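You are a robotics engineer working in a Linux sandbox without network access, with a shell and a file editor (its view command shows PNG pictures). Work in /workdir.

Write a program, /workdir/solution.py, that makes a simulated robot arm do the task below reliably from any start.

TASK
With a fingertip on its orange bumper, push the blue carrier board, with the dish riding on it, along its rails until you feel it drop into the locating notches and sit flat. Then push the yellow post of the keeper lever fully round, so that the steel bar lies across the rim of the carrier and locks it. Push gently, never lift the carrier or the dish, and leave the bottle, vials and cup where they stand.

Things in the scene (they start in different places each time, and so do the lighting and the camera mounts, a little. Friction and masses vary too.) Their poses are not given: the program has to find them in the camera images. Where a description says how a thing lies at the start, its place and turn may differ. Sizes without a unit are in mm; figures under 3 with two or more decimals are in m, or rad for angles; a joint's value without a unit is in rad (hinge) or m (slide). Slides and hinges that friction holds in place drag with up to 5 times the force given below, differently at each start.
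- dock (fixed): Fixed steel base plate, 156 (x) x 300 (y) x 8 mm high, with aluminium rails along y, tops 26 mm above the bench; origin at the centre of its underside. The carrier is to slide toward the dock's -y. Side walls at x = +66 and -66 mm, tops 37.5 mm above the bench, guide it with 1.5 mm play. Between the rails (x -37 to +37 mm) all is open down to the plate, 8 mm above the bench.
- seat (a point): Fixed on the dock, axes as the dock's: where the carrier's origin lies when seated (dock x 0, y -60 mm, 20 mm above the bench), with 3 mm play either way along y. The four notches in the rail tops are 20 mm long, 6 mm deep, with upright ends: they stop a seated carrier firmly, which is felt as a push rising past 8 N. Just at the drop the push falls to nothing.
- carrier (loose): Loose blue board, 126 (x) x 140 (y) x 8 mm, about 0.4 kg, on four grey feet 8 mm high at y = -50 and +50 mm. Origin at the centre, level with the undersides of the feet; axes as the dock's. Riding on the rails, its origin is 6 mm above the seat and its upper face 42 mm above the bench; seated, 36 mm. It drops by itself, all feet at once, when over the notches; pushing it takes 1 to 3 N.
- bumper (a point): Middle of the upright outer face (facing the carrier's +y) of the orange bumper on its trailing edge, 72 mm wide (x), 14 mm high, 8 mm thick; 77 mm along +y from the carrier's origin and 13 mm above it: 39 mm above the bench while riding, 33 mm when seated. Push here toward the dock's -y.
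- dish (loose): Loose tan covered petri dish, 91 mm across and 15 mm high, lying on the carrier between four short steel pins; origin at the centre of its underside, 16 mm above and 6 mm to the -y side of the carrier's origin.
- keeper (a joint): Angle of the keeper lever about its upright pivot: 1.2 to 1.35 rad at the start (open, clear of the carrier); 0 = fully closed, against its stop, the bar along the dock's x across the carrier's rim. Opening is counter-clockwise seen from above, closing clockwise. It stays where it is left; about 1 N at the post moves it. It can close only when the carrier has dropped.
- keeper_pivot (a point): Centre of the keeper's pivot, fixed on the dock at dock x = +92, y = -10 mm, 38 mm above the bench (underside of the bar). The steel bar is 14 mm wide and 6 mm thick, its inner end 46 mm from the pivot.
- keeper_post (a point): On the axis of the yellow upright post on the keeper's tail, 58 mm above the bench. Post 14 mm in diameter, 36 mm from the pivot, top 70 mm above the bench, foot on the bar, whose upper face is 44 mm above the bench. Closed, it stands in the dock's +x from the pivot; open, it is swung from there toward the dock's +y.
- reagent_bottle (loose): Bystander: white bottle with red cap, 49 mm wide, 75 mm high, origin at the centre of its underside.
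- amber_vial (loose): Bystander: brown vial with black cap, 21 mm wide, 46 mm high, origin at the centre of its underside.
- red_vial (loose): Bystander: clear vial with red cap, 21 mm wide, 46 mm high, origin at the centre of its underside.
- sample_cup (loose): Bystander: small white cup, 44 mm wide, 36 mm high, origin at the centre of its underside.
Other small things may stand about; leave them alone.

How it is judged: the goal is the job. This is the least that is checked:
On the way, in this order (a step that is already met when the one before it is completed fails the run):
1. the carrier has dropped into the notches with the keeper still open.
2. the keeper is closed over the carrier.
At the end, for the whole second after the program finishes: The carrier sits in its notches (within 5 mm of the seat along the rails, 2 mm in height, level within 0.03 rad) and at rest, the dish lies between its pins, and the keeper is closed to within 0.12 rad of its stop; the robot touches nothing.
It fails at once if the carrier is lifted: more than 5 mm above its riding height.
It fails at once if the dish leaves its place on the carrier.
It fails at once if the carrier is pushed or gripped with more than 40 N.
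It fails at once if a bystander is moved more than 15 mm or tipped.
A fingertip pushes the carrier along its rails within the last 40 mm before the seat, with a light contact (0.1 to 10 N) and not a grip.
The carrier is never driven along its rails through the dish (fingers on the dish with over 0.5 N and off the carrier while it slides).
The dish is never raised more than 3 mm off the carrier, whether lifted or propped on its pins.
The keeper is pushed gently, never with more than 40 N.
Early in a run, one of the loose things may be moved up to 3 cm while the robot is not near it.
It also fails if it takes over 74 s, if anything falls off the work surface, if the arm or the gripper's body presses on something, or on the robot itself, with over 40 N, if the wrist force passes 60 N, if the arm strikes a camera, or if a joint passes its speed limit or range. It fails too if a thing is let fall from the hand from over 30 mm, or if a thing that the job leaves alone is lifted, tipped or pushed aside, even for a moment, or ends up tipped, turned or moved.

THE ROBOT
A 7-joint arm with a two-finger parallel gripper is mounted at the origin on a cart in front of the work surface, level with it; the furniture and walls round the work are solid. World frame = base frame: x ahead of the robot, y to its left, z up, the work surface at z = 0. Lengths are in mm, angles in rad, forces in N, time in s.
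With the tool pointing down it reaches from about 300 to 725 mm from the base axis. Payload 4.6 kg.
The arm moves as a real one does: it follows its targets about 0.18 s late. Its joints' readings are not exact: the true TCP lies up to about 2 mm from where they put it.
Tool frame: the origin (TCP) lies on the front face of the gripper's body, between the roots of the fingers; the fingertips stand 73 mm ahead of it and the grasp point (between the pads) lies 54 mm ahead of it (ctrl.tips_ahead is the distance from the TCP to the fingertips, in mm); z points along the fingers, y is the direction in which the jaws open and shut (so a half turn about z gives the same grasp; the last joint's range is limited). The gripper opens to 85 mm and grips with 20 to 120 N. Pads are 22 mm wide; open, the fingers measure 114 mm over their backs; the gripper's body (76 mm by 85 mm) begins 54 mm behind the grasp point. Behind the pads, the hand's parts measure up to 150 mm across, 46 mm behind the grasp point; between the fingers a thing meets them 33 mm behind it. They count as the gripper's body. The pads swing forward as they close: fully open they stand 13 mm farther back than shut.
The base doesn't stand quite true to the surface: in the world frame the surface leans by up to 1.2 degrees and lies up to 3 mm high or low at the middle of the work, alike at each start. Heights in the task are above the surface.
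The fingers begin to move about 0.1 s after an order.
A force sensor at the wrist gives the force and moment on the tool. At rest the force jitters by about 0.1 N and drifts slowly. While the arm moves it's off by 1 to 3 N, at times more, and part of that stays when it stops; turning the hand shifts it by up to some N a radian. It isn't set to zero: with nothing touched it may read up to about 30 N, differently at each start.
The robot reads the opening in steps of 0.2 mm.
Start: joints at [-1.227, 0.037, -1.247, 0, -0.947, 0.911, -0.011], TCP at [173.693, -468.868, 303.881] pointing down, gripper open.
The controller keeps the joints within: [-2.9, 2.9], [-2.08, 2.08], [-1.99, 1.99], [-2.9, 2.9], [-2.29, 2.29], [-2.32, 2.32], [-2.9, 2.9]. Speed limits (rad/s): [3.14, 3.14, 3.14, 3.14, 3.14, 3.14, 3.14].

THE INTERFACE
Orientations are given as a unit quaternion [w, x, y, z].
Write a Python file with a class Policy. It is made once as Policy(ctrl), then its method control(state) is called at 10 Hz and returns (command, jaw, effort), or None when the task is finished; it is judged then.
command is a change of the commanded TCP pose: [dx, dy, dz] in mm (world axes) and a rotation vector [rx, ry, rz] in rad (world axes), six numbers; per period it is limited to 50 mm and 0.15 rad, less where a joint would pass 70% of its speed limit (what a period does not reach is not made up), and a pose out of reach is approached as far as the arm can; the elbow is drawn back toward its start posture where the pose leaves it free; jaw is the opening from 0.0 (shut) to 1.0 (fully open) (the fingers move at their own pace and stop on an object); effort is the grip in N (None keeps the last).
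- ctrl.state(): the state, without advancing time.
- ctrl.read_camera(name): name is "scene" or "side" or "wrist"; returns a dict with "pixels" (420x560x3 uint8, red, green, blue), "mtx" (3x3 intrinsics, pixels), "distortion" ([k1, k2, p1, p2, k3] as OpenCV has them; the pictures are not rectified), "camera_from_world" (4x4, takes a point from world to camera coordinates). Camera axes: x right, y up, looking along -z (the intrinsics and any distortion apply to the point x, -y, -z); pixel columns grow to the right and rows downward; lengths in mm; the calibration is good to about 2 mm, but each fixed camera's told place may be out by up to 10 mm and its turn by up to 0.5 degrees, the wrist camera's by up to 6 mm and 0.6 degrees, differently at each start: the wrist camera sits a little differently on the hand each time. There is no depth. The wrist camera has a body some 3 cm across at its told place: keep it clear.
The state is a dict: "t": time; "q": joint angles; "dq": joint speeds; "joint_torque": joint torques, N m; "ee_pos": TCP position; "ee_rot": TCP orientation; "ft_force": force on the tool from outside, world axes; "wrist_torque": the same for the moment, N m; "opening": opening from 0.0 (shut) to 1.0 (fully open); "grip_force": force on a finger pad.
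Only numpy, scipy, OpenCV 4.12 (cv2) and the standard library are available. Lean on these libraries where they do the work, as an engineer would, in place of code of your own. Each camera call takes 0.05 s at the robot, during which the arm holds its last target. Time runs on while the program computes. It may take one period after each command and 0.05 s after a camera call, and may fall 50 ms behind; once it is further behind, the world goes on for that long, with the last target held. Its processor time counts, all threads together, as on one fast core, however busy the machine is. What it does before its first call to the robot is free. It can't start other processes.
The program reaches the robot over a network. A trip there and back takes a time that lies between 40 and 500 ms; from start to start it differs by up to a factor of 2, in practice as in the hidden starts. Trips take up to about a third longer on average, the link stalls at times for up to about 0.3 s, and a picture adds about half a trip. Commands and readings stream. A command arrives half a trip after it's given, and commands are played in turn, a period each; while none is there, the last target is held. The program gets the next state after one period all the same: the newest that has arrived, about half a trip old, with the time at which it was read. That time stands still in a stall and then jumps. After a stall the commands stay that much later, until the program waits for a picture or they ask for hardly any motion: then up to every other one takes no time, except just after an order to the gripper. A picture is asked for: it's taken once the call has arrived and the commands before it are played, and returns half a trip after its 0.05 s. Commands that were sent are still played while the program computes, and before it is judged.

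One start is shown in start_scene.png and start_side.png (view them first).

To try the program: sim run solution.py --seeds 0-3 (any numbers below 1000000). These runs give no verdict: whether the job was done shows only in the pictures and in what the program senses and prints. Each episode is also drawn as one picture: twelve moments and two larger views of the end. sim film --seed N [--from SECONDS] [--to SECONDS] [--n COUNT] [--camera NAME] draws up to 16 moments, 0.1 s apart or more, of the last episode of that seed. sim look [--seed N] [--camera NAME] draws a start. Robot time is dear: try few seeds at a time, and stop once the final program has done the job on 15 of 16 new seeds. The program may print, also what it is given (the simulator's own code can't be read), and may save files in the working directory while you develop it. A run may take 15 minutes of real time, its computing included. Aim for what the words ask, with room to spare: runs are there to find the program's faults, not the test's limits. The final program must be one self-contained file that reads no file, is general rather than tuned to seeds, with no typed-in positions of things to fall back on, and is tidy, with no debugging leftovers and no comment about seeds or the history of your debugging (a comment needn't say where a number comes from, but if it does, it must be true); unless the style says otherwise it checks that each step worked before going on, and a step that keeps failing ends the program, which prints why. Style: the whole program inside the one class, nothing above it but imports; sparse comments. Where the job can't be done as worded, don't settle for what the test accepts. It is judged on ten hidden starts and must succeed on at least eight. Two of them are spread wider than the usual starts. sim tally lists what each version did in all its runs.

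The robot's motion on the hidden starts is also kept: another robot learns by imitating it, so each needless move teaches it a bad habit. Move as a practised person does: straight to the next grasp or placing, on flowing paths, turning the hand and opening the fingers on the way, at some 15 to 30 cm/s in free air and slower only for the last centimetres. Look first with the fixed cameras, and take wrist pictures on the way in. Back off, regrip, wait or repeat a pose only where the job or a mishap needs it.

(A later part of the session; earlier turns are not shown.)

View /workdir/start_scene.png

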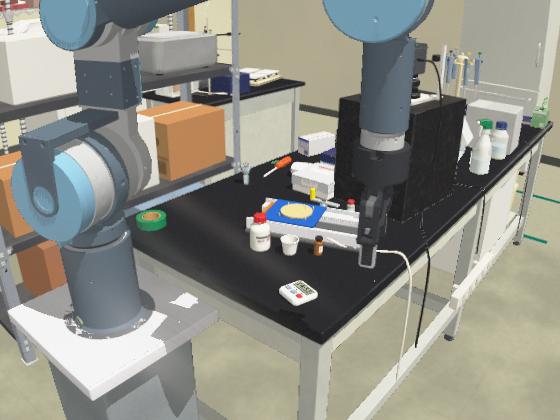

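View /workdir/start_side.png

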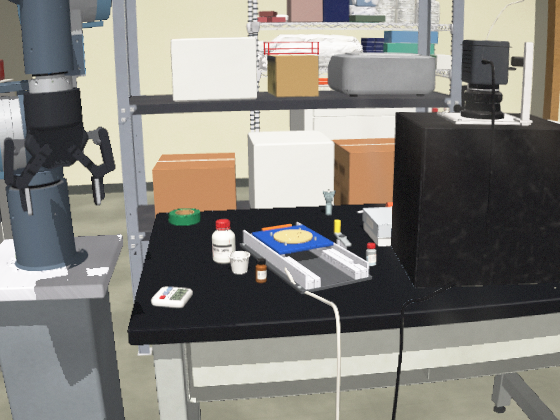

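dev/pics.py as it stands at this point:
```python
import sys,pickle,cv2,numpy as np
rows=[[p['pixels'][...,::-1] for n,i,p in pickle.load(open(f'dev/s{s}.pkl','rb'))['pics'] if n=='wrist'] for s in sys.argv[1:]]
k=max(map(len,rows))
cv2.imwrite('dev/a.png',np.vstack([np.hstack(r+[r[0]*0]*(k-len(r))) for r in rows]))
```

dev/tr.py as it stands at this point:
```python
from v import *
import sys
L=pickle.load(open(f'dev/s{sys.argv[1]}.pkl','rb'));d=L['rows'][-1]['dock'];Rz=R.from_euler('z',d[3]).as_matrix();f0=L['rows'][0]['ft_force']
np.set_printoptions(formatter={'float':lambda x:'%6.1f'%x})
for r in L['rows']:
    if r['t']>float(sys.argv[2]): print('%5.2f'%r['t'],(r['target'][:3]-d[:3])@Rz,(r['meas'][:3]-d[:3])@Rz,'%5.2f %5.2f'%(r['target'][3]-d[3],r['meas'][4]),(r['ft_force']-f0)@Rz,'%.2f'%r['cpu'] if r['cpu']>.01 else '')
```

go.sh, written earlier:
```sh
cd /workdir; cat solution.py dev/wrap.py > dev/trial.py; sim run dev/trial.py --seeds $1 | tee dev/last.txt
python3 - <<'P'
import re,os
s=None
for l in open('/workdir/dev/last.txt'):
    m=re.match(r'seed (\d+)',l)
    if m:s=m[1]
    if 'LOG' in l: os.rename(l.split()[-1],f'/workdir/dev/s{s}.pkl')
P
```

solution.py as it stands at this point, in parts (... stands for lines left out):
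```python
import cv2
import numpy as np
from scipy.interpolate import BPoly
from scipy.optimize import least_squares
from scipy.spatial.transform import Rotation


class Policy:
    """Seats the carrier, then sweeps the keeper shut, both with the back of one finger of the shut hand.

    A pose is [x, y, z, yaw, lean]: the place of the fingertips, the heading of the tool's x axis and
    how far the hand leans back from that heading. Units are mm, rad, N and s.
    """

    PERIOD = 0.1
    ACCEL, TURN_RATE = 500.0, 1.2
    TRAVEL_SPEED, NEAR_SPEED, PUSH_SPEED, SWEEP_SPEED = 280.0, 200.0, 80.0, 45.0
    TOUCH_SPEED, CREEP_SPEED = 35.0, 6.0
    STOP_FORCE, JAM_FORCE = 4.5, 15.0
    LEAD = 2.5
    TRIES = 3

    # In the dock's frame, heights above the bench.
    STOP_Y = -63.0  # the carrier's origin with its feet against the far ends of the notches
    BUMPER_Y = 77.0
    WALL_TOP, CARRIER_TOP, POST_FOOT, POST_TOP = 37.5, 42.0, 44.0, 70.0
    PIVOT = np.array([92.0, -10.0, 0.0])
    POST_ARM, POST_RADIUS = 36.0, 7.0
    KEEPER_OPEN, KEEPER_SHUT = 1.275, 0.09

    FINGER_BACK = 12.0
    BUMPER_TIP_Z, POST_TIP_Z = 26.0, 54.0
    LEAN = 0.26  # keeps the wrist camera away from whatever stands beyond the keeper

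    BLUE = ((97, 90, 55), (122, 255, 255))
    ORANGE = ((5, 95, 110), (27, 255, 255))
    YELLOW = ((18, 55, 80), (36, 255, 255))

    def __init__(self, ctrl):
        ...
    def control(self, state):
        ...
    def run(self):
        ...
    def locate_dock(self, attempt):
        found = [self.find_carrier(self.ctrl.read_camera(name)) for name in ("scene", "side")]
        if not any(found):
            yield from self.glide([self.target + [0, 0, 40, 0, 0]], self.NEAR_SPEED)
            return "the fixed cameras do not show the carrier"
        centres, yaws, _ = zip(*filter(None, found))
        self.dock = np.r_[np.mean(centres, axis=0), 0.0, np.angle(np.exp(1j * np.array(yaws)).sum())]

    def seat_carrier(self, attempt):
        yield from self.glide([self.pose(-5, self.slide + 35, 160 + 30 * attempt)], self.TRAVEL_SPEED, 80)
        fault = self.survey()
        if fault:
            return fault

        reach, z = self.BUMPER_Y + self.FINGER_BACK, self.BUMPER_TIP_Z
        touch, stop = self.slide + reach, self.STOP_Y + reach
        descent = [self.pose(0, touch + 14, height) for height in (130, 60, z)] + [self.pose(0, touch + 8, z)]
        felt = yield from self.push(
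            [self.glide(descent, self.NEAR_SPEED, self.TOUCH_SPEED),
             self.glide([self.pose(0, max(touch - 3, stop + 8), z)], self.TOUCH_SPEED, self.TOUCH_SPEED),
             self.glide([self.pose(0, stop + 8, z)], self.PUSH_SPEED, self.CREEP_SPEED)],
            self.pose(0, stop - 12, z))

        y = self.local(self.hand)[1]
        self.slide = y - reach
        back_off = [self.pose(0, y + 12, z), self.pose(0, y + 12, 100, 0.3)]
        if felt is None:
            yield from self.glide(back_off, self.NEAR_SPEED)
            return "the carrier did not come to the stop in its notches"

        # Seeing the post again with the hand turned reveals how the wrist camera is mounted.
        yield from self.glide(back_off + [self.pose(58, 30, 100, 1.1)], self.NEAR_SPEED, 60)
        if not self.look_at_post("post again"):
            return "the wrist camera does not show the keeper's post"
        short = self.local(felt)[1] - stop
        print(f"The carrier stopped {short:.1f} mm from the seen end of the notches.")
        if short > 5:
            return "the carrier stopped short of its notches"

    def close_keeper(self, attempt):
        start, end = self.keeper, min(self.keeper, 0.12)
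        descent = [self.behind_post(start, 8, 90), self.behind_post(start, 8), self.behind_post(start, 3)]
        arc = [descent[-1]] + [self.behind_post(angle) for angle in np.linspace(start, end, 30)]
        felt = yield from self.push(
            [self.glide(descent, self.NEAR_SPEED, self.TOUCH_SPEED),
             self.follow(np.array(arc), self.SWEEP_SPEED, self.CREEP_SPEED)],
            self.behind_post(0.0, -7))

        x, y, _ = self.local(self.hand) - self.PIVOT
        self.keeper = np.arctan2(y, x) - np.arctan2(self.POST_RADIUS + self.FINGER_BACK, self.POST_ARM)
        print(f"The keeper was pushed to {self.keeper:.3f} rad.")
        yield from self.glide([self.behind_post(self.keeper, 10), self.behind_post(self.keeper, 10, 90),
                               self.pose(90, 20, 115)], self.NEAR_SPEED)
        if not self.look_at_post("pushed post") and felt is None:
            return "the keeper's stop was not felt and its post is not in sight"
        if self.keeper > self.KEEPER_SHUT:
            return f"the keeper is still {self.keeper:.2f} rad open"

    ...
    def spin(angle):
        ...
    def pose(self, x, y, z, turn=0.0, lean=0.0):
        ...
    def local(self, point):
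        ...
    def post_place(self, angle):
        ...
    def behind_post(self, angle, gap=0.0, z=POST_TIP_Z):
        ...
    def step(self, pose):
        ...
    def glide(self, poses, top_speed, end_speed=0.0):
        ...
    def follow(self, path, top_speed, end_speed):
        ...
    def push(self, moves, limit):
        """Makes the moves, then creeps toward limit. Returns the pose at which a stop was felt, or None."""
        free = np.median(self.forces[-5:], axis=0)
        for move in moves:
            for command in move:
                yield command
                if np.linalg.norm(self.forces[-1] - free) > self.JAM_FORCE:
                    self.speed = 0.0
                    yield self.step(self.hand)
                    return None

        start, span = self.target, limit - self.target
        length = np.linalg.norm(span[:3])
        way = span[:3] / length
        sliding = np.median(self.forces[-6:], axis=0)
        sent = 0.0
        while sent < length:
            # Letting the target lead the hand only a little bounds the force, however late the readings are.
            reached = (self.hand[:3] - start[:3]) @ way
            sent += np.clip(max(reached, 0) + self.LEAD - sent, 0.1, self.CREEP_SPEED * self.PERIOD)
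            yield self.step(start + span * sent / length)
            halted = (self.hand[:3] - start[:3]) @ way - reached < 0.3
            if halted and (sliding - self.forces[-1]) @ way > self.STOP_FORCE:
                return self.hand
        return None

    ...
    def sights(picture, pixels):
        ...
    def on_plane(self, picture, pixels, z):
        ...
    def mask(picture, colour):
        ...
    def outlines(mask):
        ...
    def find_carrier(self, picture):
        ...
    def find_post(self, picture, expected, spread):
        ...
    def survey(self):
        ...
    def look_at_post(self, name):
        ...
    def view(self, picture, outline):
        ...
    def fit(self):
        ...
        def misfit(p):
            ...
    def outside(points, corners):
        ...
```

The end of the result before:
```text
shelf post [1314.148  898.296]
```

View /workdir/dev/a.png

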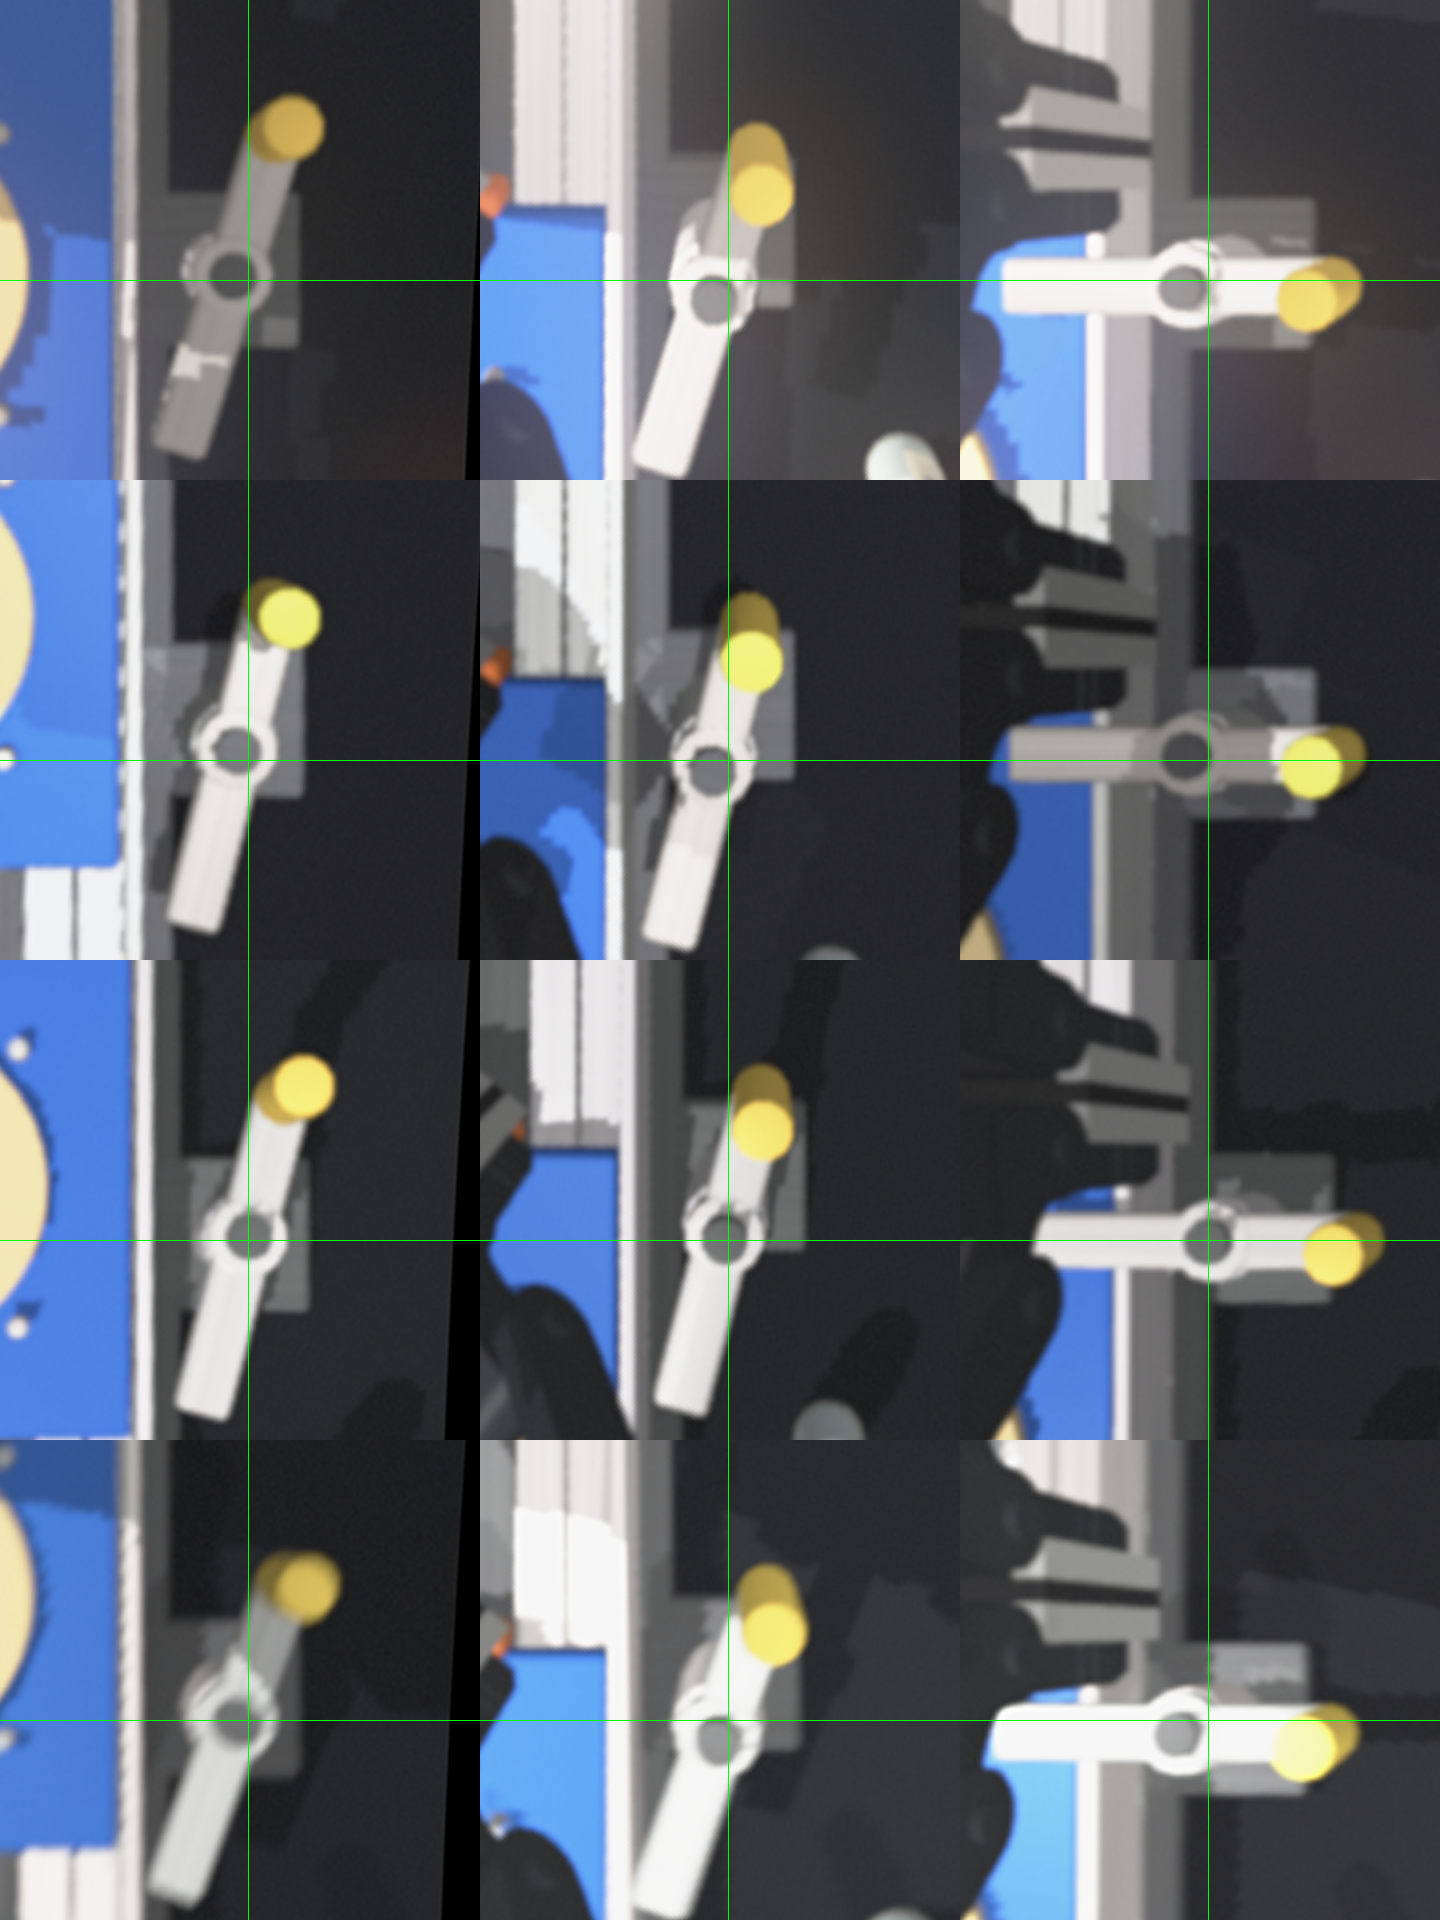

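```bash
cd /workdir; python3 - <<'E'
s=open('solution.py').read()
def rep(a,b):
    global s
    assert s.count(a)==1,a
    s=s.replace(a,b)
rep("Seats the carrier, then sweeps the keeper shut, both with the back of one finger of the shut hand.","With the hand shut, seats the carrier with the edge of one pad, then closes the keeper with a finger's back.")
rep("    FINGER_BACK = 12.0\n","    PUSH_TURN = 1.3  # short of a quarter turn, so that only one pad's edge meets the bumper\n    PAD_EDGE, FINGER_BACK = 12.6, 13.5  # distances from the tool's axis along the push\n")
rep("KEEPER_OPEN, KEEPER_SHUT = 1.275, 0.09","KEEPER_OPEN, KEEPER_SHUT = 1.275, 0.07")
a=s.index("    def seat_carrier");b=s.index("        short = ")
s=s[:a]+'''    def seat_carrier(self, attempt):
        yield from self.glide([self.pose(-15, self.slide + 20, 160 + 30 * attempt, 0.3)], self.TRAVEL_SPEED, 60)
        fault = self.survey()
        if fault:
            return fault

        def on_track(y, z=self.BUMPER_TIP_Z, turn=self.PUSH_TURN):
            return self.pose(0, y, z, turn)

        reach = self.BUMPER_Y + self.PAD_EDGE
        touch, stop = self.slide + reach, self.STOP_Y + reach
        descent = [on_track(touch + 10, 130, 0.7), on_track(touch + 16, 60, 1.15), on_track(touch + 16),
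                   on_track(touch + 9)]
        felt = yield from self.push(
            [self.glide(descent, self.NEAR_SPEED, self.TOUCH_SPEED),
             self.glide([on_track(max(touch - 3, stop + 8))], self.TOUCH_SPEED, self.TOUCH_SPEED),
             self.glide([on_track(stop + 8)], self.PUSH_SPEED, self.CREEP_SPEED)],
            on_track(stop - 12))

        # The pad leaves the bumper before it rises, so that it cannot drag the carrier up.
        y = self.local(self.hand)[1]
        self.slide = y - reach
        back_off = [on_track(y + 8), on_track(y + 14), on_track(y + 10, 100)]
        if felt is None:
            yield from self.glide(back_off, self.NEAR_SPEED)
            return "the carrier did not come to the stop in its notches"

        # Seeing the post again with the hand turned reveals how the wrist camera is mounted.
        yield from self.glide(back_off + [self.pose(60, 32, 95, self.PUSH_TURN)], self.NEAR_SPEED, 50)
        if not self.look_at_post("post again"):
            return "the wrist camera does not show the keeper's post"
'''+s[b:]
rep('''        if not self.look_at_post("pushed post") and felt is None:
            return "the keeper's stop was not felt and its post is not in sight"
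''','''        self.look_at_post("pushed post")
        if felt is None:
            return "the keeper did not come to its stop"
''')
rep('''                    yield self.step(self.hand)
''','''                    for pose in np.linspace(self.target, self.hand, 5)[1:]:
                        yield self.step(pose)
''')
rep("self.behind_post(start, 8, 90), self.behind_post(start, 8), self.behind_post(start, 3)]","self.behind_post(start, 9, 90), self.behind_post(start, 9), self.behind_post(start, 4)]")
open('solution.py','w').write(s)
E
bash dev/go.sh 1,125,130; python3 dev/pics.py 1 125 130; python3 dev/tr.py 125 2.5; sim film --seed 125 --from 3.3 --to 12.5 --n 12 --camera side
```

View /workdir/dev/a.png

```text
seed 1: ran (15.36 s)
  peaks (forces smoothed over 0.04 s; joint_speed as a share of its limit): {'wrist_N': 15.03, 'joint_speed': 0.34}
  printed:
    fit [513.963, -45.098, -0.195, 0.33, 13.849, 0.201, 1.311, 0.0, 0.0, 0.142, -0.477, -0.0, -0.0, -0.0]
    fit [521.522, -48.272, 0.249, 0.33, 14.003, 0.262, 1.322, -0.0, -5.983, -4.652, -0.708, -0.0, 0.002, 0.001]
    The carrier stopped -1.5 mm from the seen end of the notches.
    The keeper was pushed to -0.044 rad.
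    fit [521.022, -48.27, 0.596, 0.331, 14.064, 0.262, 1.329, -0.08, -5.393, -4.74, 0.108, 0.001, 0.002, 0.001]
    The carrier is seated and the keeper is shut.
    LOG /workdir/dev/log_220038029.pkl
seed 125: ran (15.17 s)
  peaks (forces smoothed over 0.04 s; joint_speed as a share of its limit): {'wrist_N': 13.66, 'joint_speed': 0.38}
  printed:
    fit [555.017, 54.494, -0.368, -0.216, 36.248, -0.073, 1.262, -0.0, -0.0, 0.269, -0.902, 0.0, 0.0, 0.0]
    fit [557.732, 54.032, -0.096, -0.217, 36.198, -0.037, 1.268, -0.0, -0.589, -2.52, -1.008, 0.001, 0.0, 0.0]
    The carrier stopped -0.7 mm from the seen end of the notches.
    The keeper was pushed to 0.001 rad.
    fit [556.803, 55.57, 0.048, -0.224, 35.419, 0.288, 1.259, -0.064, -0.238, -2.995, -0.127, 0.003, -0.0, 0.0]
    The carrier is seated and the keeper is shut.
    LOG /workdir/dev/log_220033512.pkl
seed 130: ran (14.03 s)
  peaks (forces smoothed over 0.04 s; joint_speed as a share of its limit): {'wrist_N': 18.29, 'joint_speed': 0.35}
  printed:
    fit [464.099, -61.067, -0.737, -0.044, 16.308, -0.307, 1.222, -0.0, 0.0, 0.54, -1.807, 0.001, 0.0, 0.0]
    fit [469.608, -58.037, -0.495, -0.045, 16.5, -0.267, 1.229, -0.0, 1.971, -5.008, -2.816, -0.001, -0.001, 0.001]
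    The carrier stopped -0.7 mm from the seen end of the notches.
    The keeper was pushed to -0.043 rad.
    fit [469.361, -57.745, -0.532, -0.046, 16.343, -0.132, 1.224, -0.093, 2.028, -5.237, -2.722, 0.0, -0.001, 0.0]
    The carrier is seated and the keeper is shut.
    LOG /workdir/dev/log_220034754.pkl
seed 1 drawn, picture: /workdir/pics/film_15_1.png
seed 125 drawn, picture: /workdir/pics/film_15_125.png
seed 130 drawn, picture: /workdir/pics/film_15_130.png
3 run
 2.58 [ -66.7  -91.8  175.3] [-114.0 -217.1  188.9]  0.02 -0.00 [  -1.3   -0.6    0.5] 
 2.68 [ -56.8  -65.6  172.4] [-103.8 -191.0  186.0]  0.08 -0.00 [   0.6    1.4    0.8] 
 2.78 [ -46.9  -39.4  169.5] [ -94.0 -164.9  183.2]  0.13 -0.00 [  -1.5    1.2   -0.2] 
 2.89 [ -37.1  -13.6  166.6] [ -83.3 -136.5  180.1]  0.18 -0.00 [  -0.3    0.7   -0.5] 
 2.98 [ -28.7    8.6  164.2] [ -75.1 -114.7  177.8]  0.23 -0.00 [   1.2   -0.0   -1.1] 
 3.09 [ -22.2   25.9  162.2] [ -63.5  -84.2  174.5]  0.26 -0.00 [  -0.3   -1.6   -0.7] 
 3.17 [ -17.4   38.5  160.9] [ -55.3  -62.4  172.1]  0.29 -0.00 [  -0.3    2.0   -0.4] 
 3.27 [ -14.3   46.6  160.0] [ -46.4  -38.6  169.6]  0.30 -0.00 [  -1.3   -0.8   -0.4] 
 3.38 [ -13.2   54.9  156.8] [ -35.9  -10.5  166.4]  0.34 -0.00 [  -1.3   -0.7   -0.6] 0.06
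 3.81 [ -11.5   67.7  151.0] [ -15.8   44.0  160.3]  0.41  0.00 [   0.3    0.8   -0.9] 
 3.91 [  -9.4   84.1  141.1] [ -15.0   45.5  160.3]  0.51  0.00 [  -0.5    0.0    0.2] 
 4.02 [  -7.3   99.9  128.1] [ -14.3   47.5  159.8]  0.63  0.00 [  -0.8   -0.4    0.1] 
 4.10 [  -5.7  113.0  112.9] [ -13.4   52.3  158.0]  0.75  0.00 [  -0.6   -0.4    0.7] 
 4.21 [  -4.4  123.3   96.3] [ -12.0   62.0  153.6]  0.88  0.00 [   1.0   -0.2   -0.3] 
 4.31 [  -3.5  130.9   78.3] [ -10.4   74.0  146.9]  1.00  0.00 [   1.1   -0.8   -1.1] 
 4.42 [  -2.9  135.8   58.8] [  -8.7   89.3  135.7]  1.13 -0.00 [  -0.3    0.6    0.1] 
 4.48 [  -2.6  137.5   42.0] [  -7.4   98.6  127.0]  1.22 -0.00 [   1.7   -1.0   -1.1] 
 4.61 [  -2.6  136.7   30.4] [  -5.5  114.0  108.5]  1.28 -0.00 [  -1.1   -0.6    0.8] 
 4.71 [  -2.5  133.4   25.6] [  -3.7  123.9   92.4]  1.31  0.00 [   0.6   -1.3    0.8] 
 4.81 [  -2.5  129.4   25.6] [  -2.9  130.9   74.3]  1.31  0.00 [   0.1    0.4    2.5] 
 4.88 [  -2.5  125.4   25.6] [  -2.6  134.1   60.9]  1.31  0.00 [  -0.6   -0.1   -0.0] 
 5.01 [  -2.4  121.4   25.6] [  -2.5  136.0   42.3]  1.31  0.00 [  -1.2   -0.2   -1.0] 
 5.10 [  -2.4  115.4   25.6] [  -2.8  135.3   33.5]  1.31 -0.00 [  -0.0    0.1   -1.4] 
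 5.21 [  -2.3  107.5   25.6] [  -2.8  132.4   28.4]  1.31 -0.00 [  -0.2   -0.7    0.2] 
 5.32 [  -2.3   99.5   25.6] [  -2.1  128.5   26.7]  1.31  0.00 [  -0.0    0.3    0.4] 
 5.42 [  -2.2   91.5   25.6] [  -2.1  124.2   26.3]  1.31  0.00 [  -0.0    2.7    0.9] 
 5.48 [  -2.2   83.5   25.6] [  -1.9  120.9   26.2]  1.31  0.00 [  -0.3    2.2    1.4] 
 5.62 [  -2.1   75.6   25.6] [  -1.9  112.2   26.2]  1.31  0.00 [  -0.0    2.1    2.4] 
 5.72 [  -2.0   67.6   25.6] [  -1.9  104.5   26.1]  1.31  0.00 [  -0.8    2.0    2.6] 
 5.82 [  -2.0   59.6   25.6] [  -1.9   96.6   26.0]  1.31  0.00 [  -0.6    1.8    1.4] 
 5.92 [  -1.9   51.6   25.6] [  -1.9   88.6   25.9]  1.31  0.00 [  -0.4    1.9    2.3] 
 6.02 [  -1.8   43.6   25.6] [  -1.9   80.7   25.9]  1.31  0.00 [  -0.0    1.3    2.1] 
 6.08 [  -1.8   36.3   25.6] [  -1.9   75.4   25.9]  1.31  0.00 [  -0.6    1.7    2.7] 
 6.22 [  -1.8   33.2   25.6] [  -1.8   64.7   25.9]  1.31  0.00 [   0.2    1.6    1.6] 
 6.32 [  -1.8   32.6   25.6] [  -1.8   56.8   25.8]  1.31  0.00 [  -0.5    1.6    2.6] 
 6.41 [  -1.8   32.0   25.6] [  -1.8   49.5   25.8]  1.31  0.00 [  -1.5    1.7    2.4] 
 6.51 [  -1.8   31.4   25.6] [  -1.7   42.0   25.8]  1.31  0.00 [  -0.1    1.5    2.3] 
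 6.60 [  -1.7   30.8   25.6] [  -1.7   37.1   25.8]  1.31  0.00 [  -0.0    1.6    1.9] 
 6.71 [  -1.7   30.7   25.6] [  -1.7   34.1   25.8]  1.31  0.00 [   0.1    1.2    1.9] 
 6.82 [  -1.7   30.2   25.6] [  -1.7   32.7   25.8]  1.31  0.00 [   0.1    1.8    1.6] 
 6.92 [  -1.7   29.6   25.6] [  -1.7   31.9   25.8]  1.31  0.00 [   0.3    1.3    1.6] 
 7.02 [  -1.7   29.0   25.6] [  -1.9   31.1   25.7]  1.31  0.00 [  -0.1    1.7    0.4] 
 7.09 [  -1.7   28.4   25.6] [  -1.8   30.8   25.7]  1.31  0.00 [  -0.6    1.5    0.0] 
 7.22 [  -1.7   27.8   25.6] [  -1.8   30.3   25.7]  1.31  0.00 [  -0.6    1.7   -0.1] 
 7.31 [  -1.7   27.4   25.6] [  -1.8   29.9   25.7]  1.31  0.00 [  -0.4    1.3   -0.7] 
 7.40 [  -1.7   26.9   25.6] [  -1.7   29.4   25.7]  1.31  0.00 [  -0.6    0.9   -0.9] 
 7.52 [  -1.7   26.3   25.6] [  -1.7   28.7   25.8]  1.31  0.00 [  -0.1    1.0   -0.9] 
 7.61 [  -1.7   25.7   25.6] [  -1.7   28.1   25.8]  1.31  0.00 [  -0.3    1.3   -1.0] 
 7.72 [  -1.7   25.1   25.6] [  -1.7   27.6   25.8]  1.31  0.00 [  -0.2    1.1   -1.3] 
 7.80 [  -1.7   24.6   25.6] [  -1.7   27.1   25.8]  1.31  0.00 [  -0.4    0.9   -1.1] 
 7.91 [  -1.7   24.0   25.6] [  -1.7   26.5   25.8]  1.31  0.00 [  -0.7    1.1   -1.4] 
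 8.01 [  -1.7   23.5   25.6] [  -1.7   26.0   25.8]  1.31  0.00 [  -0.5    0.8   -1.4] 
 8.12 [  -1.7   22.9   25.6] [  -1.7   25.4   25.8]  1.31  0.00 [  -0.8    2.8   -1.8] 
 8.21 [  -1.7   22.7   25.6] [  -1.8   25.2   25.8]  1.31  0.00 [  -1.4    4.2   -1.4] 
 8.30 [  -1.7   22.3   25.6] [  -1.9   24.8   25.8]  1.31  0.00 [  -2.7    5.5   -2.0] 
 8.42 [  -1.7   25.8   25.8] [  -1.9   24.6   25.8]  1.31  0.00 [  -2.5    9.0   -2.3] 
 8.47 [  -1.3   31.9   31.9] [  -1.9   24.6   25.8]  1.31  0.00 [  -2.6   10.4   -2.5] 
 8.62 [   1.4   34.5   46.1] [  -1.9   24.5   25.9]  1.31  0.00 [  -2.7   13.1   -2.4] 
 8.71 [   8.2   34.8   64.9] [  -1.9   24.5   25.9]  1.31  0.00 [  -2.8   13.0   -2.6] 
 8.82 [  20.5   33.9   82.0] [  -1.9   25.2   26.2]  1.31  0.00 [  -0.8   -0.3   -0.5] 
 8.92 [  36.7   32.5   92.1] [  -1.3   28.0   30.1]  1.31  0.00 [  -0.8   -0.2   -1.0] 
 9.01 [  50.1   31.5   94.7] [   0.4   31.2   38.8]  1.31  0.00 [  -1.4   -0.3   -0.2] 
 9.11 [  58.3   31.0   94.6] [   5.1   33.6   53.4]  1.31  0.00 [  -0.9   -1.1    0.4] 
 9.20 [  64.3   31.5   91.2] [  12.6   34.4   68.2]  1.30  0.00 [  -1.3   -0.2    1.0] 0.07
 9.64 [  70.7   31.9   81.7] [  55.7   31.4   94.5]  1.28  0.00 [  -0.0   -0.8   -0.2] 
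 9.72 [  75.1   32.0   68.2] [  56.9   31.2   94.7]  1.28  0.00 [  -0.2   -0.1   -0.4] 
 9.84 [  77.6   31.7   58.4] [  59.0   31.2   94.2]  1.28  0.00 [  -1.0    0.7    0.0] 
 9.93 [  80.4   30.9   53.9] [  62.9   31.4   91.6]  1.28  0.00 [  -0.0    0.6    0.5] 
10.05 [  84.2   29.8   53.9] [  68.4   31.4   83.4]  1.28  0.00 [   0.3   -1.6   -0.6] 
10.14 [  88.6   30.5   53.9] [  72.1   31.3   74.5]  1.17  0.00 [  -0.9   -0.4    0.2] 
10.25 [  93.0   30.8   53.9] [  75.7   31.2   65.1]  1.06  0.00 [   0.6   -0.2   -0.4] 
10.33 [  97.5   30.6   53.9] [  77.9   30.8   59.3]  0.95  0.00 [  -0.1   -0.2   -1.0] 
10.45 [ 101.9   29.9   53.9] [  81.8   30.1   55.6]  0.84  0.00 [  -1.9    1.7    2.3] 
10.54 [ 106.2   28.7   53.9] [  85.6   30.2   54.9]  0.74  0.01 [  -2.1   -0.2    1.7] 
10.65 [ 110.4   27.1   53.9] [  90.5   30.7   54.5]  0.63  0.03 [  -1.0    0.1    1.3] 
10.74 [ 114.4   25.0   53.9] [  94.6   30.8   54.3]  0.52  0.05 [  -2.5    0.3    2.3] 
10.85 [ 118.1   22.5   53.9] [  99.4   30.4   54.3]  0.41  0.08 [  -1.2    0.1    2.6] 
10.95 [ 121.5   19.7   53.9] [ 103.9   29.6   54.4]  0.30  0.10 [  -1.4    0.2    0.6] 
11.04 [ 124.6   16.5   53.9] [ 107.8   28.6   54.4]  0.20  0.12 [  -2.3    0.4    1.8] 
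11.14 [ 126.4   14.2   53.9] [ 111.7   27.5   54.4]  0.13  0.14 [  -0.3    2.4    2.4] 
11.25 [ 126.6   13.6   53.9] [ 116.5   24.6   54.6]  0.12  0.16 [   0.5    5.1    0.6] 
11.31 [ 126.7   13.1   53.9] [ 118.7   23.0   54.6]  0.11  0.18 [  -0.1    2.9    1.7] 
11.44 [ 126.9   12.5   53.9] [ 123.2   19.1   54.6]  0.11  0.20 [   1.6    3.6    1.5] 
11.50 [ 127.0   11.9   53.9] [ 124.9   17.3   54.6]  0.10  0.22 [   2.3    2.4    1.0] 
11.64 [ 127.0   11.8   53.9] [ 127.1   14.4   54.7]  0.10  0.23 [   0.2    2.1    0.2] 
11.73 [ 127.2   11.2   53.9] [ 127.5   13.8   54.7]  0.09  0.24 [   1.1    1.3    0.4] 
11.85 [ 127.3   10.6   53.9] [ 127.6   13.1   54.5]  0.09  0.24 [   0.9    2.0    0.8] 
11.94 [ 127.5   10.1   53.9] [ 127.7   12.5   54.5]  0.08  0.24 [   1.3    2.5    1.2] 
12.04 [ 127.6    9.5   53.9] [ 127.7   12.1   54.4]  0.08  0.24 [   1.2    2.3    0.6] 
12.15 [ 127.7    9.1   53.9] [ 127.5   11.6   54.3]  0.07  0.24 [   1.2    1.8    0.6] 
12.22 [ 127.8    8.7   53.9] [ 127.5   11.2   54.2]  0.07  0.24 [   1.2    2.1    0.3] 
12.33 [ 128.0    8.1   53.9] [ 127.6   10.5   54.2]  0.06  0.24 [   1.6    2.4    0.4] 
12.45 [ 128.1    7.5   53.9] [ 127.7    9.8   54.1]  0.05  0.25 [   1.2    2.2    1.1] 
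12.55 [ 128.2    7.0   53.9] [ 127.8    9.5   54.1]  0.05  0.25 [   1.2    4.1    0.3] 
12.64 [ 128.4    9.9   54.5] [ 127.9    9.4   54.2]  0.04  0.25 [   1.4    6.0    0.0] 
12.73 [ 128.1   14.8   60.3] [ 128.0    9.3   54.2]  0.02  0.25 [   1.0    8.3   -0.0] 
12.84 [ 125.3   18.0   72.0] [ 128.1    9.1   54.2]  0.01  0.25 [   0.9   10.4   -0.6] 
12.94 [ 118.0   19.4   87.6] [ 128.2    9.0   54.2]  0.01  0.25 [   0.9   11.3   -1.1] 
13.05 [ 107.8   19.6  100.9] [ 128.1    9.5   54.4]  0.01  0.25 [   1.5    3.0   -2.1] 
13.15 [  99.0   19.5  109.1] [ 127.5   10.9   57.0]  0.01  0.25 [  -0.2    0.1   -0.8] 
13.25 [  93.2   19.4  113.4] [ 126.4   14.0   64.9]  0.01  0.24 [   0.7   -0.8   -2.1] 
13.35 [  91.1   19.3  114.9] [ 122.6   16.1   76.7]  0.01  0.21 [   0.5    0.7   -0.0] 
13.44 [  91.1   19.3  114.9] [ 116.1   18.1   88.6]  0.01  0.17 [   1.0   -0.2    0.6] 0.05
picture: /workdir/pics/part_1_125.png
```

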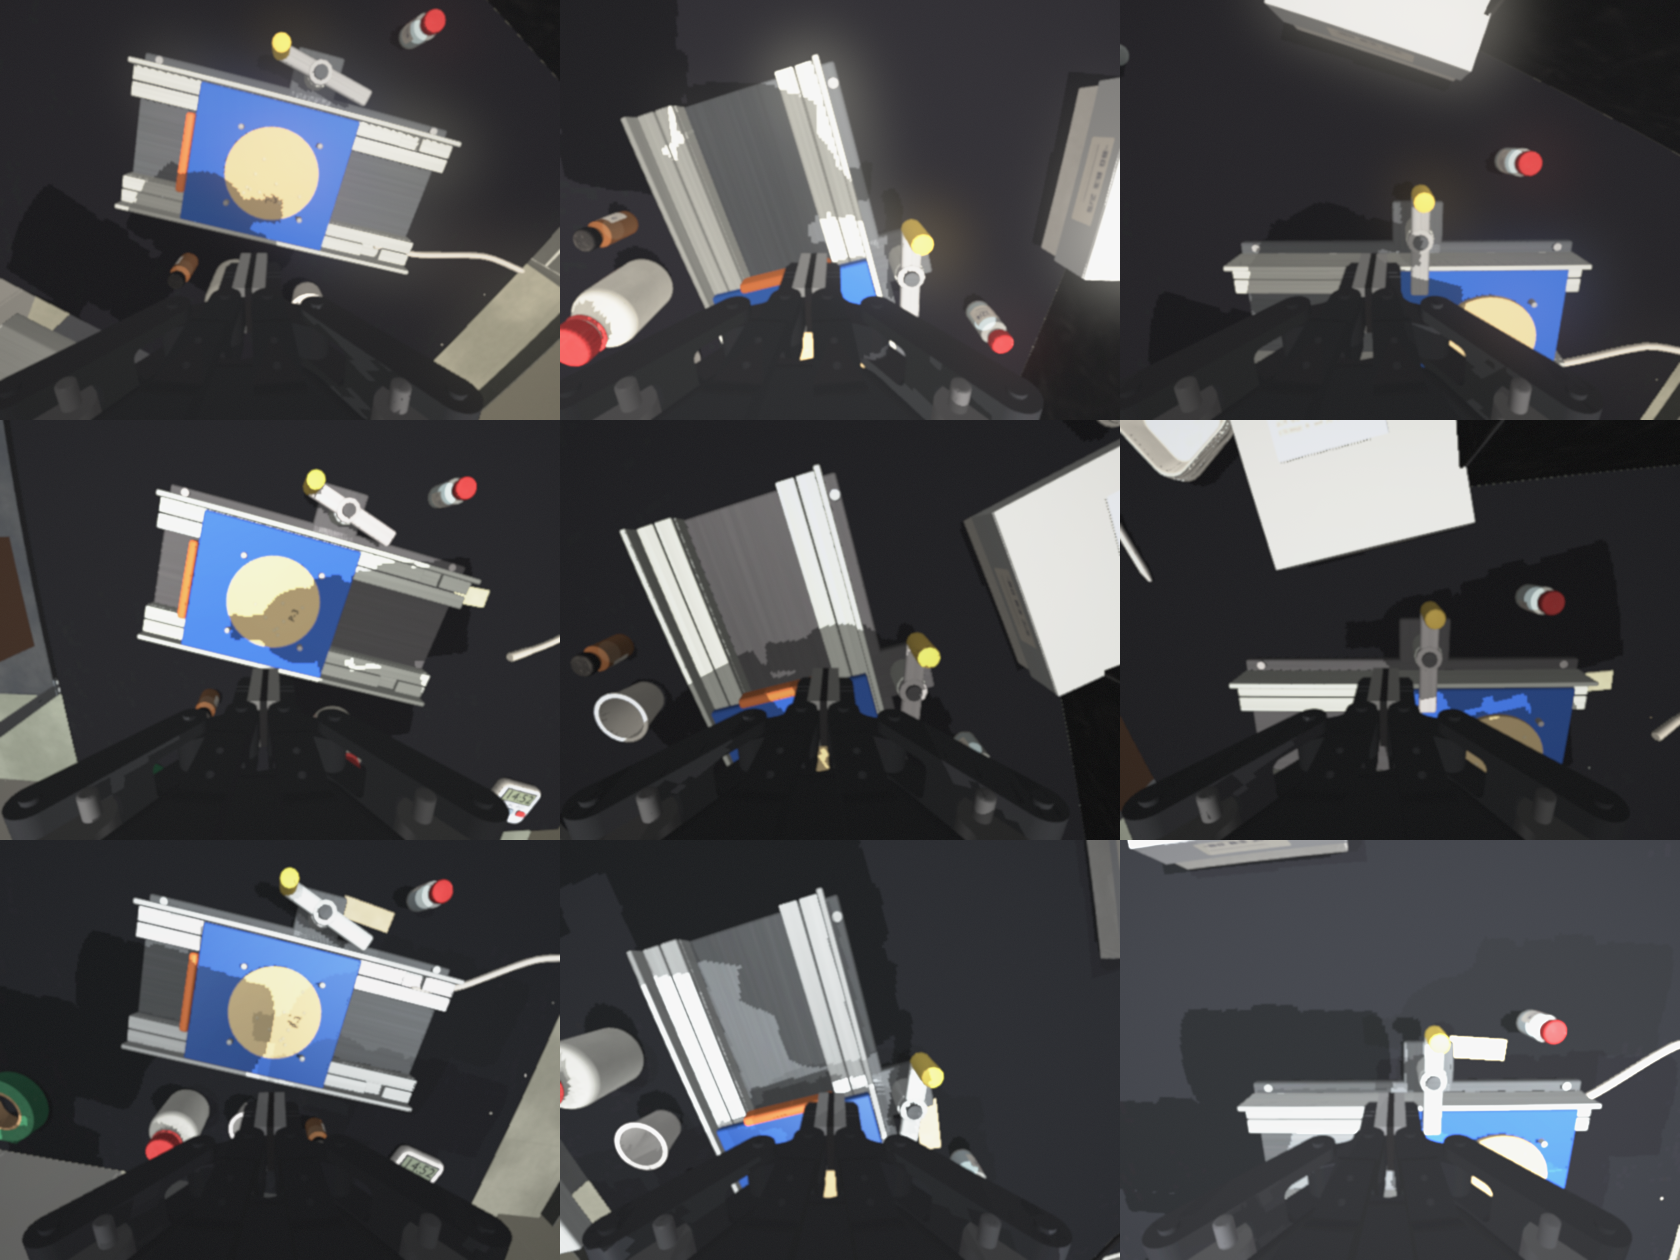

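```bash
cd /workdir; for s in 130 1; do python3 dev/tr.py $s 3.7 | awk '$1<8.6'; echo; done; sim film --seed 125 --from 6.6 --to 9.2 --n 6 --camera scene
```

View /workdir/pics/part_1_125.png

```text
 3.72 [  -5.8  113.6   59.5] [ -12.7   73.1  130.8]  1.12  0.00 [  -1.9    1.2    3.5] 
 3.78 [  -5.4  115.5   42.5] [ -10.9   82.1  121.4]  1.22  0.00 [  -1.3    1.7    1.2] 
 3.91 [  -5.3  114.7   30.7] [  -8.1   96.4  101.6]  1.28  0.00 [   0.5    1.9    2.8] 
 3.93 [  -5.3  111.3   25.8] [  -7.7   98.7   97.4]  1.30  0.00 [   1.8    1.8    1.5] 
 4.11 [  -5.2  107.3   25.8] [  -5.5  110.6   65.8]  1.30  0.00 [   0.9    1.4    1.2] 
 4.20 [  -5.2  103.3   25.8] [  -5.3  113.4   52.6]  1.30  0.00 [   0.5    1.9    0.6] 
 4.30 [  -5.2   99.3   25.8] [  -5.0  114.3   41.8]  1.30  0.00 [   0.6    0.5   -0.6] 
 4.30 [  -5.2   93.0   25.8] [  -5.0  114.3   41.8]  1.30  0.00 [   0.6    0.5   -0.6] 
 4.30 [  -5.2   84.5   25.8] [  -5.0  114.3   41.8]  1.30  0.00 [   0.6    0.5   -0.6] 
 4.61 [  -5.2   76.1   25.8] [  -5.1  106.9   27.1]  1.30  0.00 [   0.0    0.3   -0.0] 
 4.71 [  -5.2   67.7   25.8] [  -5.2  104.4   26.3]  1.30  0.00 [   0.9    1.7    1.7] 
 4.81 [  -5.2   59.3   25.8] [  -5.1  101.0   26.1]  1.30  0.00 [  -0.4    1.9    2.0] 
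 4.92 [  -5.2   50.8   25.8] [  -4.7   95.2   26.1]  1.30  0.00 [   0.1    1.8    0.9] 
 5.02 [  -5.2   42.4   25.8] [  -4.5   88.0   26.1]  1.30  0.00 [  -0.9    1.8    1.7] 
 5.12 [  -5.2   34.4   25.8] [  -4.8   80.0   26.1]  1.30  0.00 [   0.1    2.6    2.3] 
 5.22 [  -5.1   31.0   25.8] [  -4.9   71.7   26.1]  1.30  0.00 [   0.4    1.5    2.9] 
 5.31 [  -5.1   30.4   25.8] [  -5.0   64.0   26.0]  1.30  0.00 [  -0.2    1.7    1.7] 
 5.41 [  -5.1   29.8   25.8] [  -5.0   55.6   26.0]  1.30  0.00 [   0.9    1.4    1.3] 
 5.51 [  -5.1   29.2   25.8] [  -5.0   47.2   26.0]  1.30  0.00 [   0.6    1.3    2.3] 
 5.62 [  -5.1   28.6   25.8] [  -5.0   39.1   26.0]  1.30  0.00 [   1.5    1.8    0.5] 
 5.72 [  -5.1   28.5   25.8] [  -5.1   34.1   26.0]  1.30  0.00 [   0.4    2.1    1.5] 
 5.82 [  -5.1   28.4   25.8] [  -5.2   31.7   25.9]  1.30  0.00 [  -0.7    1.7    1.1] 
 5.92 [  -5.1   28.0   25.8] [  -5.3   30.5   25.9]  1.30  0.00 [   0.1    1.4    0.3] 
 6.01 [  -5.1   27.4   25.8] [  -5.3   29.8   25.9]  1.30  0.00 [  -0.0    1.6    0.1] 
 6.10 [  -5.1   26.8   25.8] [  -5.2   29.1   25.9]  1.30  0.00 [  -0.0    1.6    0.3] 
 6.21 [  -5.1   26.2   25.8] [  -5.2   28.6   26.0]  1.30  0.00 [  -0.1    1.5   -0.1] 
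 6.31 [  -5.1   25.7   25.8] [  -5.1   28.2   26.0]  1.30  0.00 [  -0.3    1.3    0.0] 
 6.41 [  -5.1   25.2   25.8] [  -5.1   27.7   26.0]  1.30  0.00 [  -0.1    1.3   -0.2] 
 6.51 [  -5.1   24.6   25.8] [  -5.1   27.1   26.0]  1.30  0.00 [   0.1    1.2   -0.5] 
 6.61 [  -5.1   24.1   25.8] [  -5.3   26.6   26.0]  1.30  0.00 [  -1.3    3.6   -0.2] 
 6.69 [  -5.1   23.7   25.8] [  -5.4   26.2   25.9]  1.30  0.00 [  -1.4    4.2    0.1] 
 6.82 [  -5.1   23.2   25.8] [  -5.3   25.7   26.0]  1.30  0.00 [  -1.4   10.8   -0.4] 
 6.91 [  -5.1   26.0   25.9] [  -5.3   25.6   25.9]  1.30  0.00 [  -1.4   13.0    0.3] 
 6.99 [  -4.9   31.8   29.8] [  -5.3   25.5   25.9]  1.30  0.00 [  -1.3   15.4    0.4] 
 7.11 [  -3.2   34.8   40.9] [  -5.3   25.4   25.9]  1.30  0.00 [  -1.5   18.5    0.6] 
 7.17 [   1.1   35.5   56.5] [  -5.3   25.4   25.9]  1.30  0.00 [  -1.5   18.3    0.4] 
 7.30 [   9.6   34.7   73.3] [  -5.4   26.1   26.1]  1.30  0.00 [  -1.0    2.1   -2.1] 
 7.41 [  22.5   32.8   86.7] [  -4.9   28.3   28.8]  1.30  0.00 [  -0.5    0.6   -0.8] 
 7.51 [  36.7   30.8   93.4] [  -3.7   31.6   36.8]  1.30  0.00 [   0.5    0.7   -1.1] 
 7.62 [  47.9   29.4   95.0] [   0.4   33.7   50.9]  1.30  0.00 [  -0.2    0.2   -0.1] 
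 7.71 [  54.9   28.5   94.8] [   7.1   34.0   64.9]  1.30  0.00 [  -0.6   -0.5    0.3] 
 7.82 [  61.5   30.1   92.0] [  17.6   33.4   79.5]  1.28  0.00 [  -1.6   -1.1   -1.1] 0.12
 8.22 [  69.7   31.9   83.2] [  52.8   28.8   95.1]  1.25  0.00 [  -0.5    0.3   -0.0] 
 8.32 [  75.5   32.9   69.3] [  54.0   28.6   95.1]  1.24  0.00 [  -0.2    0.5    0.1] 
 8.43 [  78.4   32.8   58.9] [  57.4   28.7   93.9]  1.23  0.00 [  -0.6    0.1    0.8] 
 8.51 [  81.2   31.9   54.0] [  62.5   29.6   90.2]  1.23  0.00 [  -0.2    1.2    1.1] 

 3.76 [  -6.2  116.0   73.2] [ -10.2   67.8  135.9]  1.02  0.00 [   1.8    0.4   -0.4] 
 3.87 [  -5.8  120.5   54.9] [  -9.4   83.4  122.8]  1.14 -0.00 [  -0.7    1.0   -1.4] 
 3.97 [  -5.6  121.9   39.9] [  -8.0   95.7  109.0]  1.22  0.00 [  -0.8    1.9   -3.5] 
 4.07 [  -5.5  120.9   29.5] [  -7.0  105.5   94.3]  1.28  0.00 [   0.7    2.0    0.7] 
 4.16 [  -5.5  117.7   25.2] [  -6.3  112.4   79.2]  1.30  0.00 [   1.0    0.8    1.1] 
 4.26 [  -5.5  113.7   25.2] [  -5.9  117.6   62.3]  1.30  0.00 [  -0.2   -0.8    0.1] 
 4.37 [  -5.5  109.7   25.2] [  -5.8  120.3   46.2]  1.30  0.00 [   1.2   -0.1    2.4] 
 4.46 [  -5.5  105.7   25.2] [  -5.8  120.5   36.1]  1.30  0.00 [  -0.0    1.1   -0.1] 
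 4.56 [  -5.5   99.6   25.2] [  -5.8  118.8   29.8]  1.30  0.00 [   0.5    0.6    0.5] 
 4.67 [  -5.5   91.5   25.2] [  -5.6  115.1   27.1]  1.30  0.00 [   0.3    0.0   -0.4] 
 4.76 [  -5.6   83.3   25.2] [  -6.0  111.5   25.8]  1.30  0.00 [   0.1    0.2   -0.0] 
 4.85 [  -5.6   75.2   25.2] [  -5.9  107.3   25.3]  1.30  0.00 [   0.5    0.9    0.3] 
 4.96 [  -5.6   67.0   25.2] [  -5.5  100.9   25.3]  1.30  0.00 [  -1.2    2.1    0.2] 
 5.06 [  -5.6   58.9   25.2] [  -5.5   93.7   25.4]  1.30  0.00 [  -1.1    2.2    0.5] 
 5.17 [  -5.6   50.7   25.2] [  -5.4   85.1   25.4]  1.30  0.00 [  -0.4    1.5    1.4] 
 5.26 [  -5.6   43.1   25.2] [  -5.4   77.7   25.5]  1.30  0.00 [   0.1    2.8   -0.5] 
 5.37 [  -5.6   39.9   25.2] [  -5.4   68.9   25.5]  1.30  0.00 [  -0.5    1.5    0.7] 
 5.46 [  -5.6   39.3   25.2] [  -5.5   61.5   25.4]  1.30  0.00 [  -0.1    1.7    1.1] 
 5.57 [  -5.6   38.7   25.2] [  -5.5   52.8   25.4]  1.30  0.00 [   1.8    1.6    1.7] 
 5.67 [  -5.6   38.1   25.2] [  -5.5   46.1   25.4]  1.30  0.00 [  -0.0    1.0    0.7] 
 5.77 [  -5.6   37.5   25.2] [  -5.6   42.1   25.4]  1.30  0.00 [  -0.0    1.8    1.0] 
 5.86 [  -5.6   37.4   25.2] [  -5.6   40.3   25.4]  1.30  0.00 [  -0.0    1.5    1.1] 
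 5.97 [  -5.6   36.8   25.2] [  -5.6   39.1   25.4]  1.30  0.00 [  -0.6    2.0    1.0] 
 6.07 [  -5.6   36.2   25.2] [  -5.6   38.4   25.4]  1.30  0.00 [  -0.1    1.6    1.5] 
 6.17 [  -5.6   35.6   25.2] [  -5.6   37.8   25.4]  1.30  0.00 [  -0.1    1.7    1.0] 
 6.27 [  -5.6   35.0   25.2] [  -5.6   37.4   25.4]  1.30  0.00 [  -0.2    2.1    1.3] 
 6.36 [  -5.6   34.4   25.2] [  -5.6   36.9   25.4]  1.30  0.00 [  -0.2    2.2    1.0] 
 6.46 [  -5.6   33.9   25.2] [  -5.6   36.4   25.4]  1.30  0.00 [  -0.3    2.0    1.0] 
 6.54 [  -5.6   33.4   25.2] [  -5.6   35.9   25.4]  1.30  0.00 [  -0.2    2.1    1.1] 
 6.66 [  -5.6   32.8   25.2] [  -5.6   35.2   25.4]  1.30  0.00 [  -0.2    1.8    1.0] 
 6.74 [  -5.6   32.2   25.2] [  -5.6   34.7   25.4]  1.30  0.00 [  -0.2    1.7    1.3] 
 6.87 [  -5.6   31.6   25.2] [  -5.6   34.0   25.4]  1.30  0.00 [   0.2    2.0    1.1] 
 6.97 [  -5.6   31.0   25.2] [  -5.6   33.4   25.4]  1.30  0.00 [  -0.2    2.2    1.5] 
 7.06 [  -5.6   30.4   25.2] [  -5.6   32.9   25.4]  1.30  0.00 [   0.1    1.9    1.0] 
 7.16 [  -5.6   29.8   25.2] [  -5.6   32.3   25.4]  1.30  0.00 [  -0.1    2.2    0.9] 
 7.26 [  -5.6   29.2   25.2] [  -5.6   31.7   25.4]  1.30  0.00 [  -0.2    0.7   -0.2] 
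 7.35 [  -5.6   28.6   25.2] [  -5.7   31.1   25.4]  1.30  0.00 [  -0.5    1.7    0.3] 
 7.45 [  -5.6   28.0   25.2] [  -5.7   30.5   25.4]  1.30  0.00 [   0.0    1.5    0.5] 
 7.57 [  -5.6   27.4   25.2] [  -5.7   29.8   25.4]  1.30  0.00 [  -0.5    1.6    0.1] 
 7.67 [  -5.6   26.8   25.2] [  -5.7   29.2   25.4]  1.30  0.00 [  -0.3    1.2    0.1] 
 7.77 [  -5.6   26.2   25.2] [  -5.7   28.6   25.4]  1.30  0.00 [  -0.1    1.4    0.4] 
 7.87 [  -5.6   25.6   25.2] [  -5.7   28.0   25.4]  1.30  0.00 [  -0.2    1.7    0.2] 
 7.94 [  -5.6   25.1   25.2] [  -5.7   27.6   25.4]  1.30  0.00 [   0.1    1.4    0.5] 
 8.04 [  -5.6   24.5   25.2] [  -5.7   27.0   25.4]  1.30  0.00 [  -0.2    1.6    0.1] 
 8.16 [  -5.6   23.9   25.2] [  -5.7   26.3   25.4]  1.30  0.00 [   0.3    1.5    0.3] 
 8.27 [  -5.6   23.3   25.2] [  -5.6   25.6   25.5]  1.30  0.00 [  -0.1    1.7    0.3] 
 8.37 [  -5.6   22.7   25.2] [  -5.6   25.2   25.5]  1.30  0.00 [   0.9    5.6    0.9] 
 8.46 [  -5.6   26.1   25.4] [  -5.6   25.0   25.4]  1.30  0.00 [   1.9    9.7    1.5] 
 8.54 [  -5.1   32.3   31.4] [  -5.6   24.9   25.4]  1.30  0.00 [   1.9   12.2    2.2] 

picture: /workdir/pics/part_2_125.png
```

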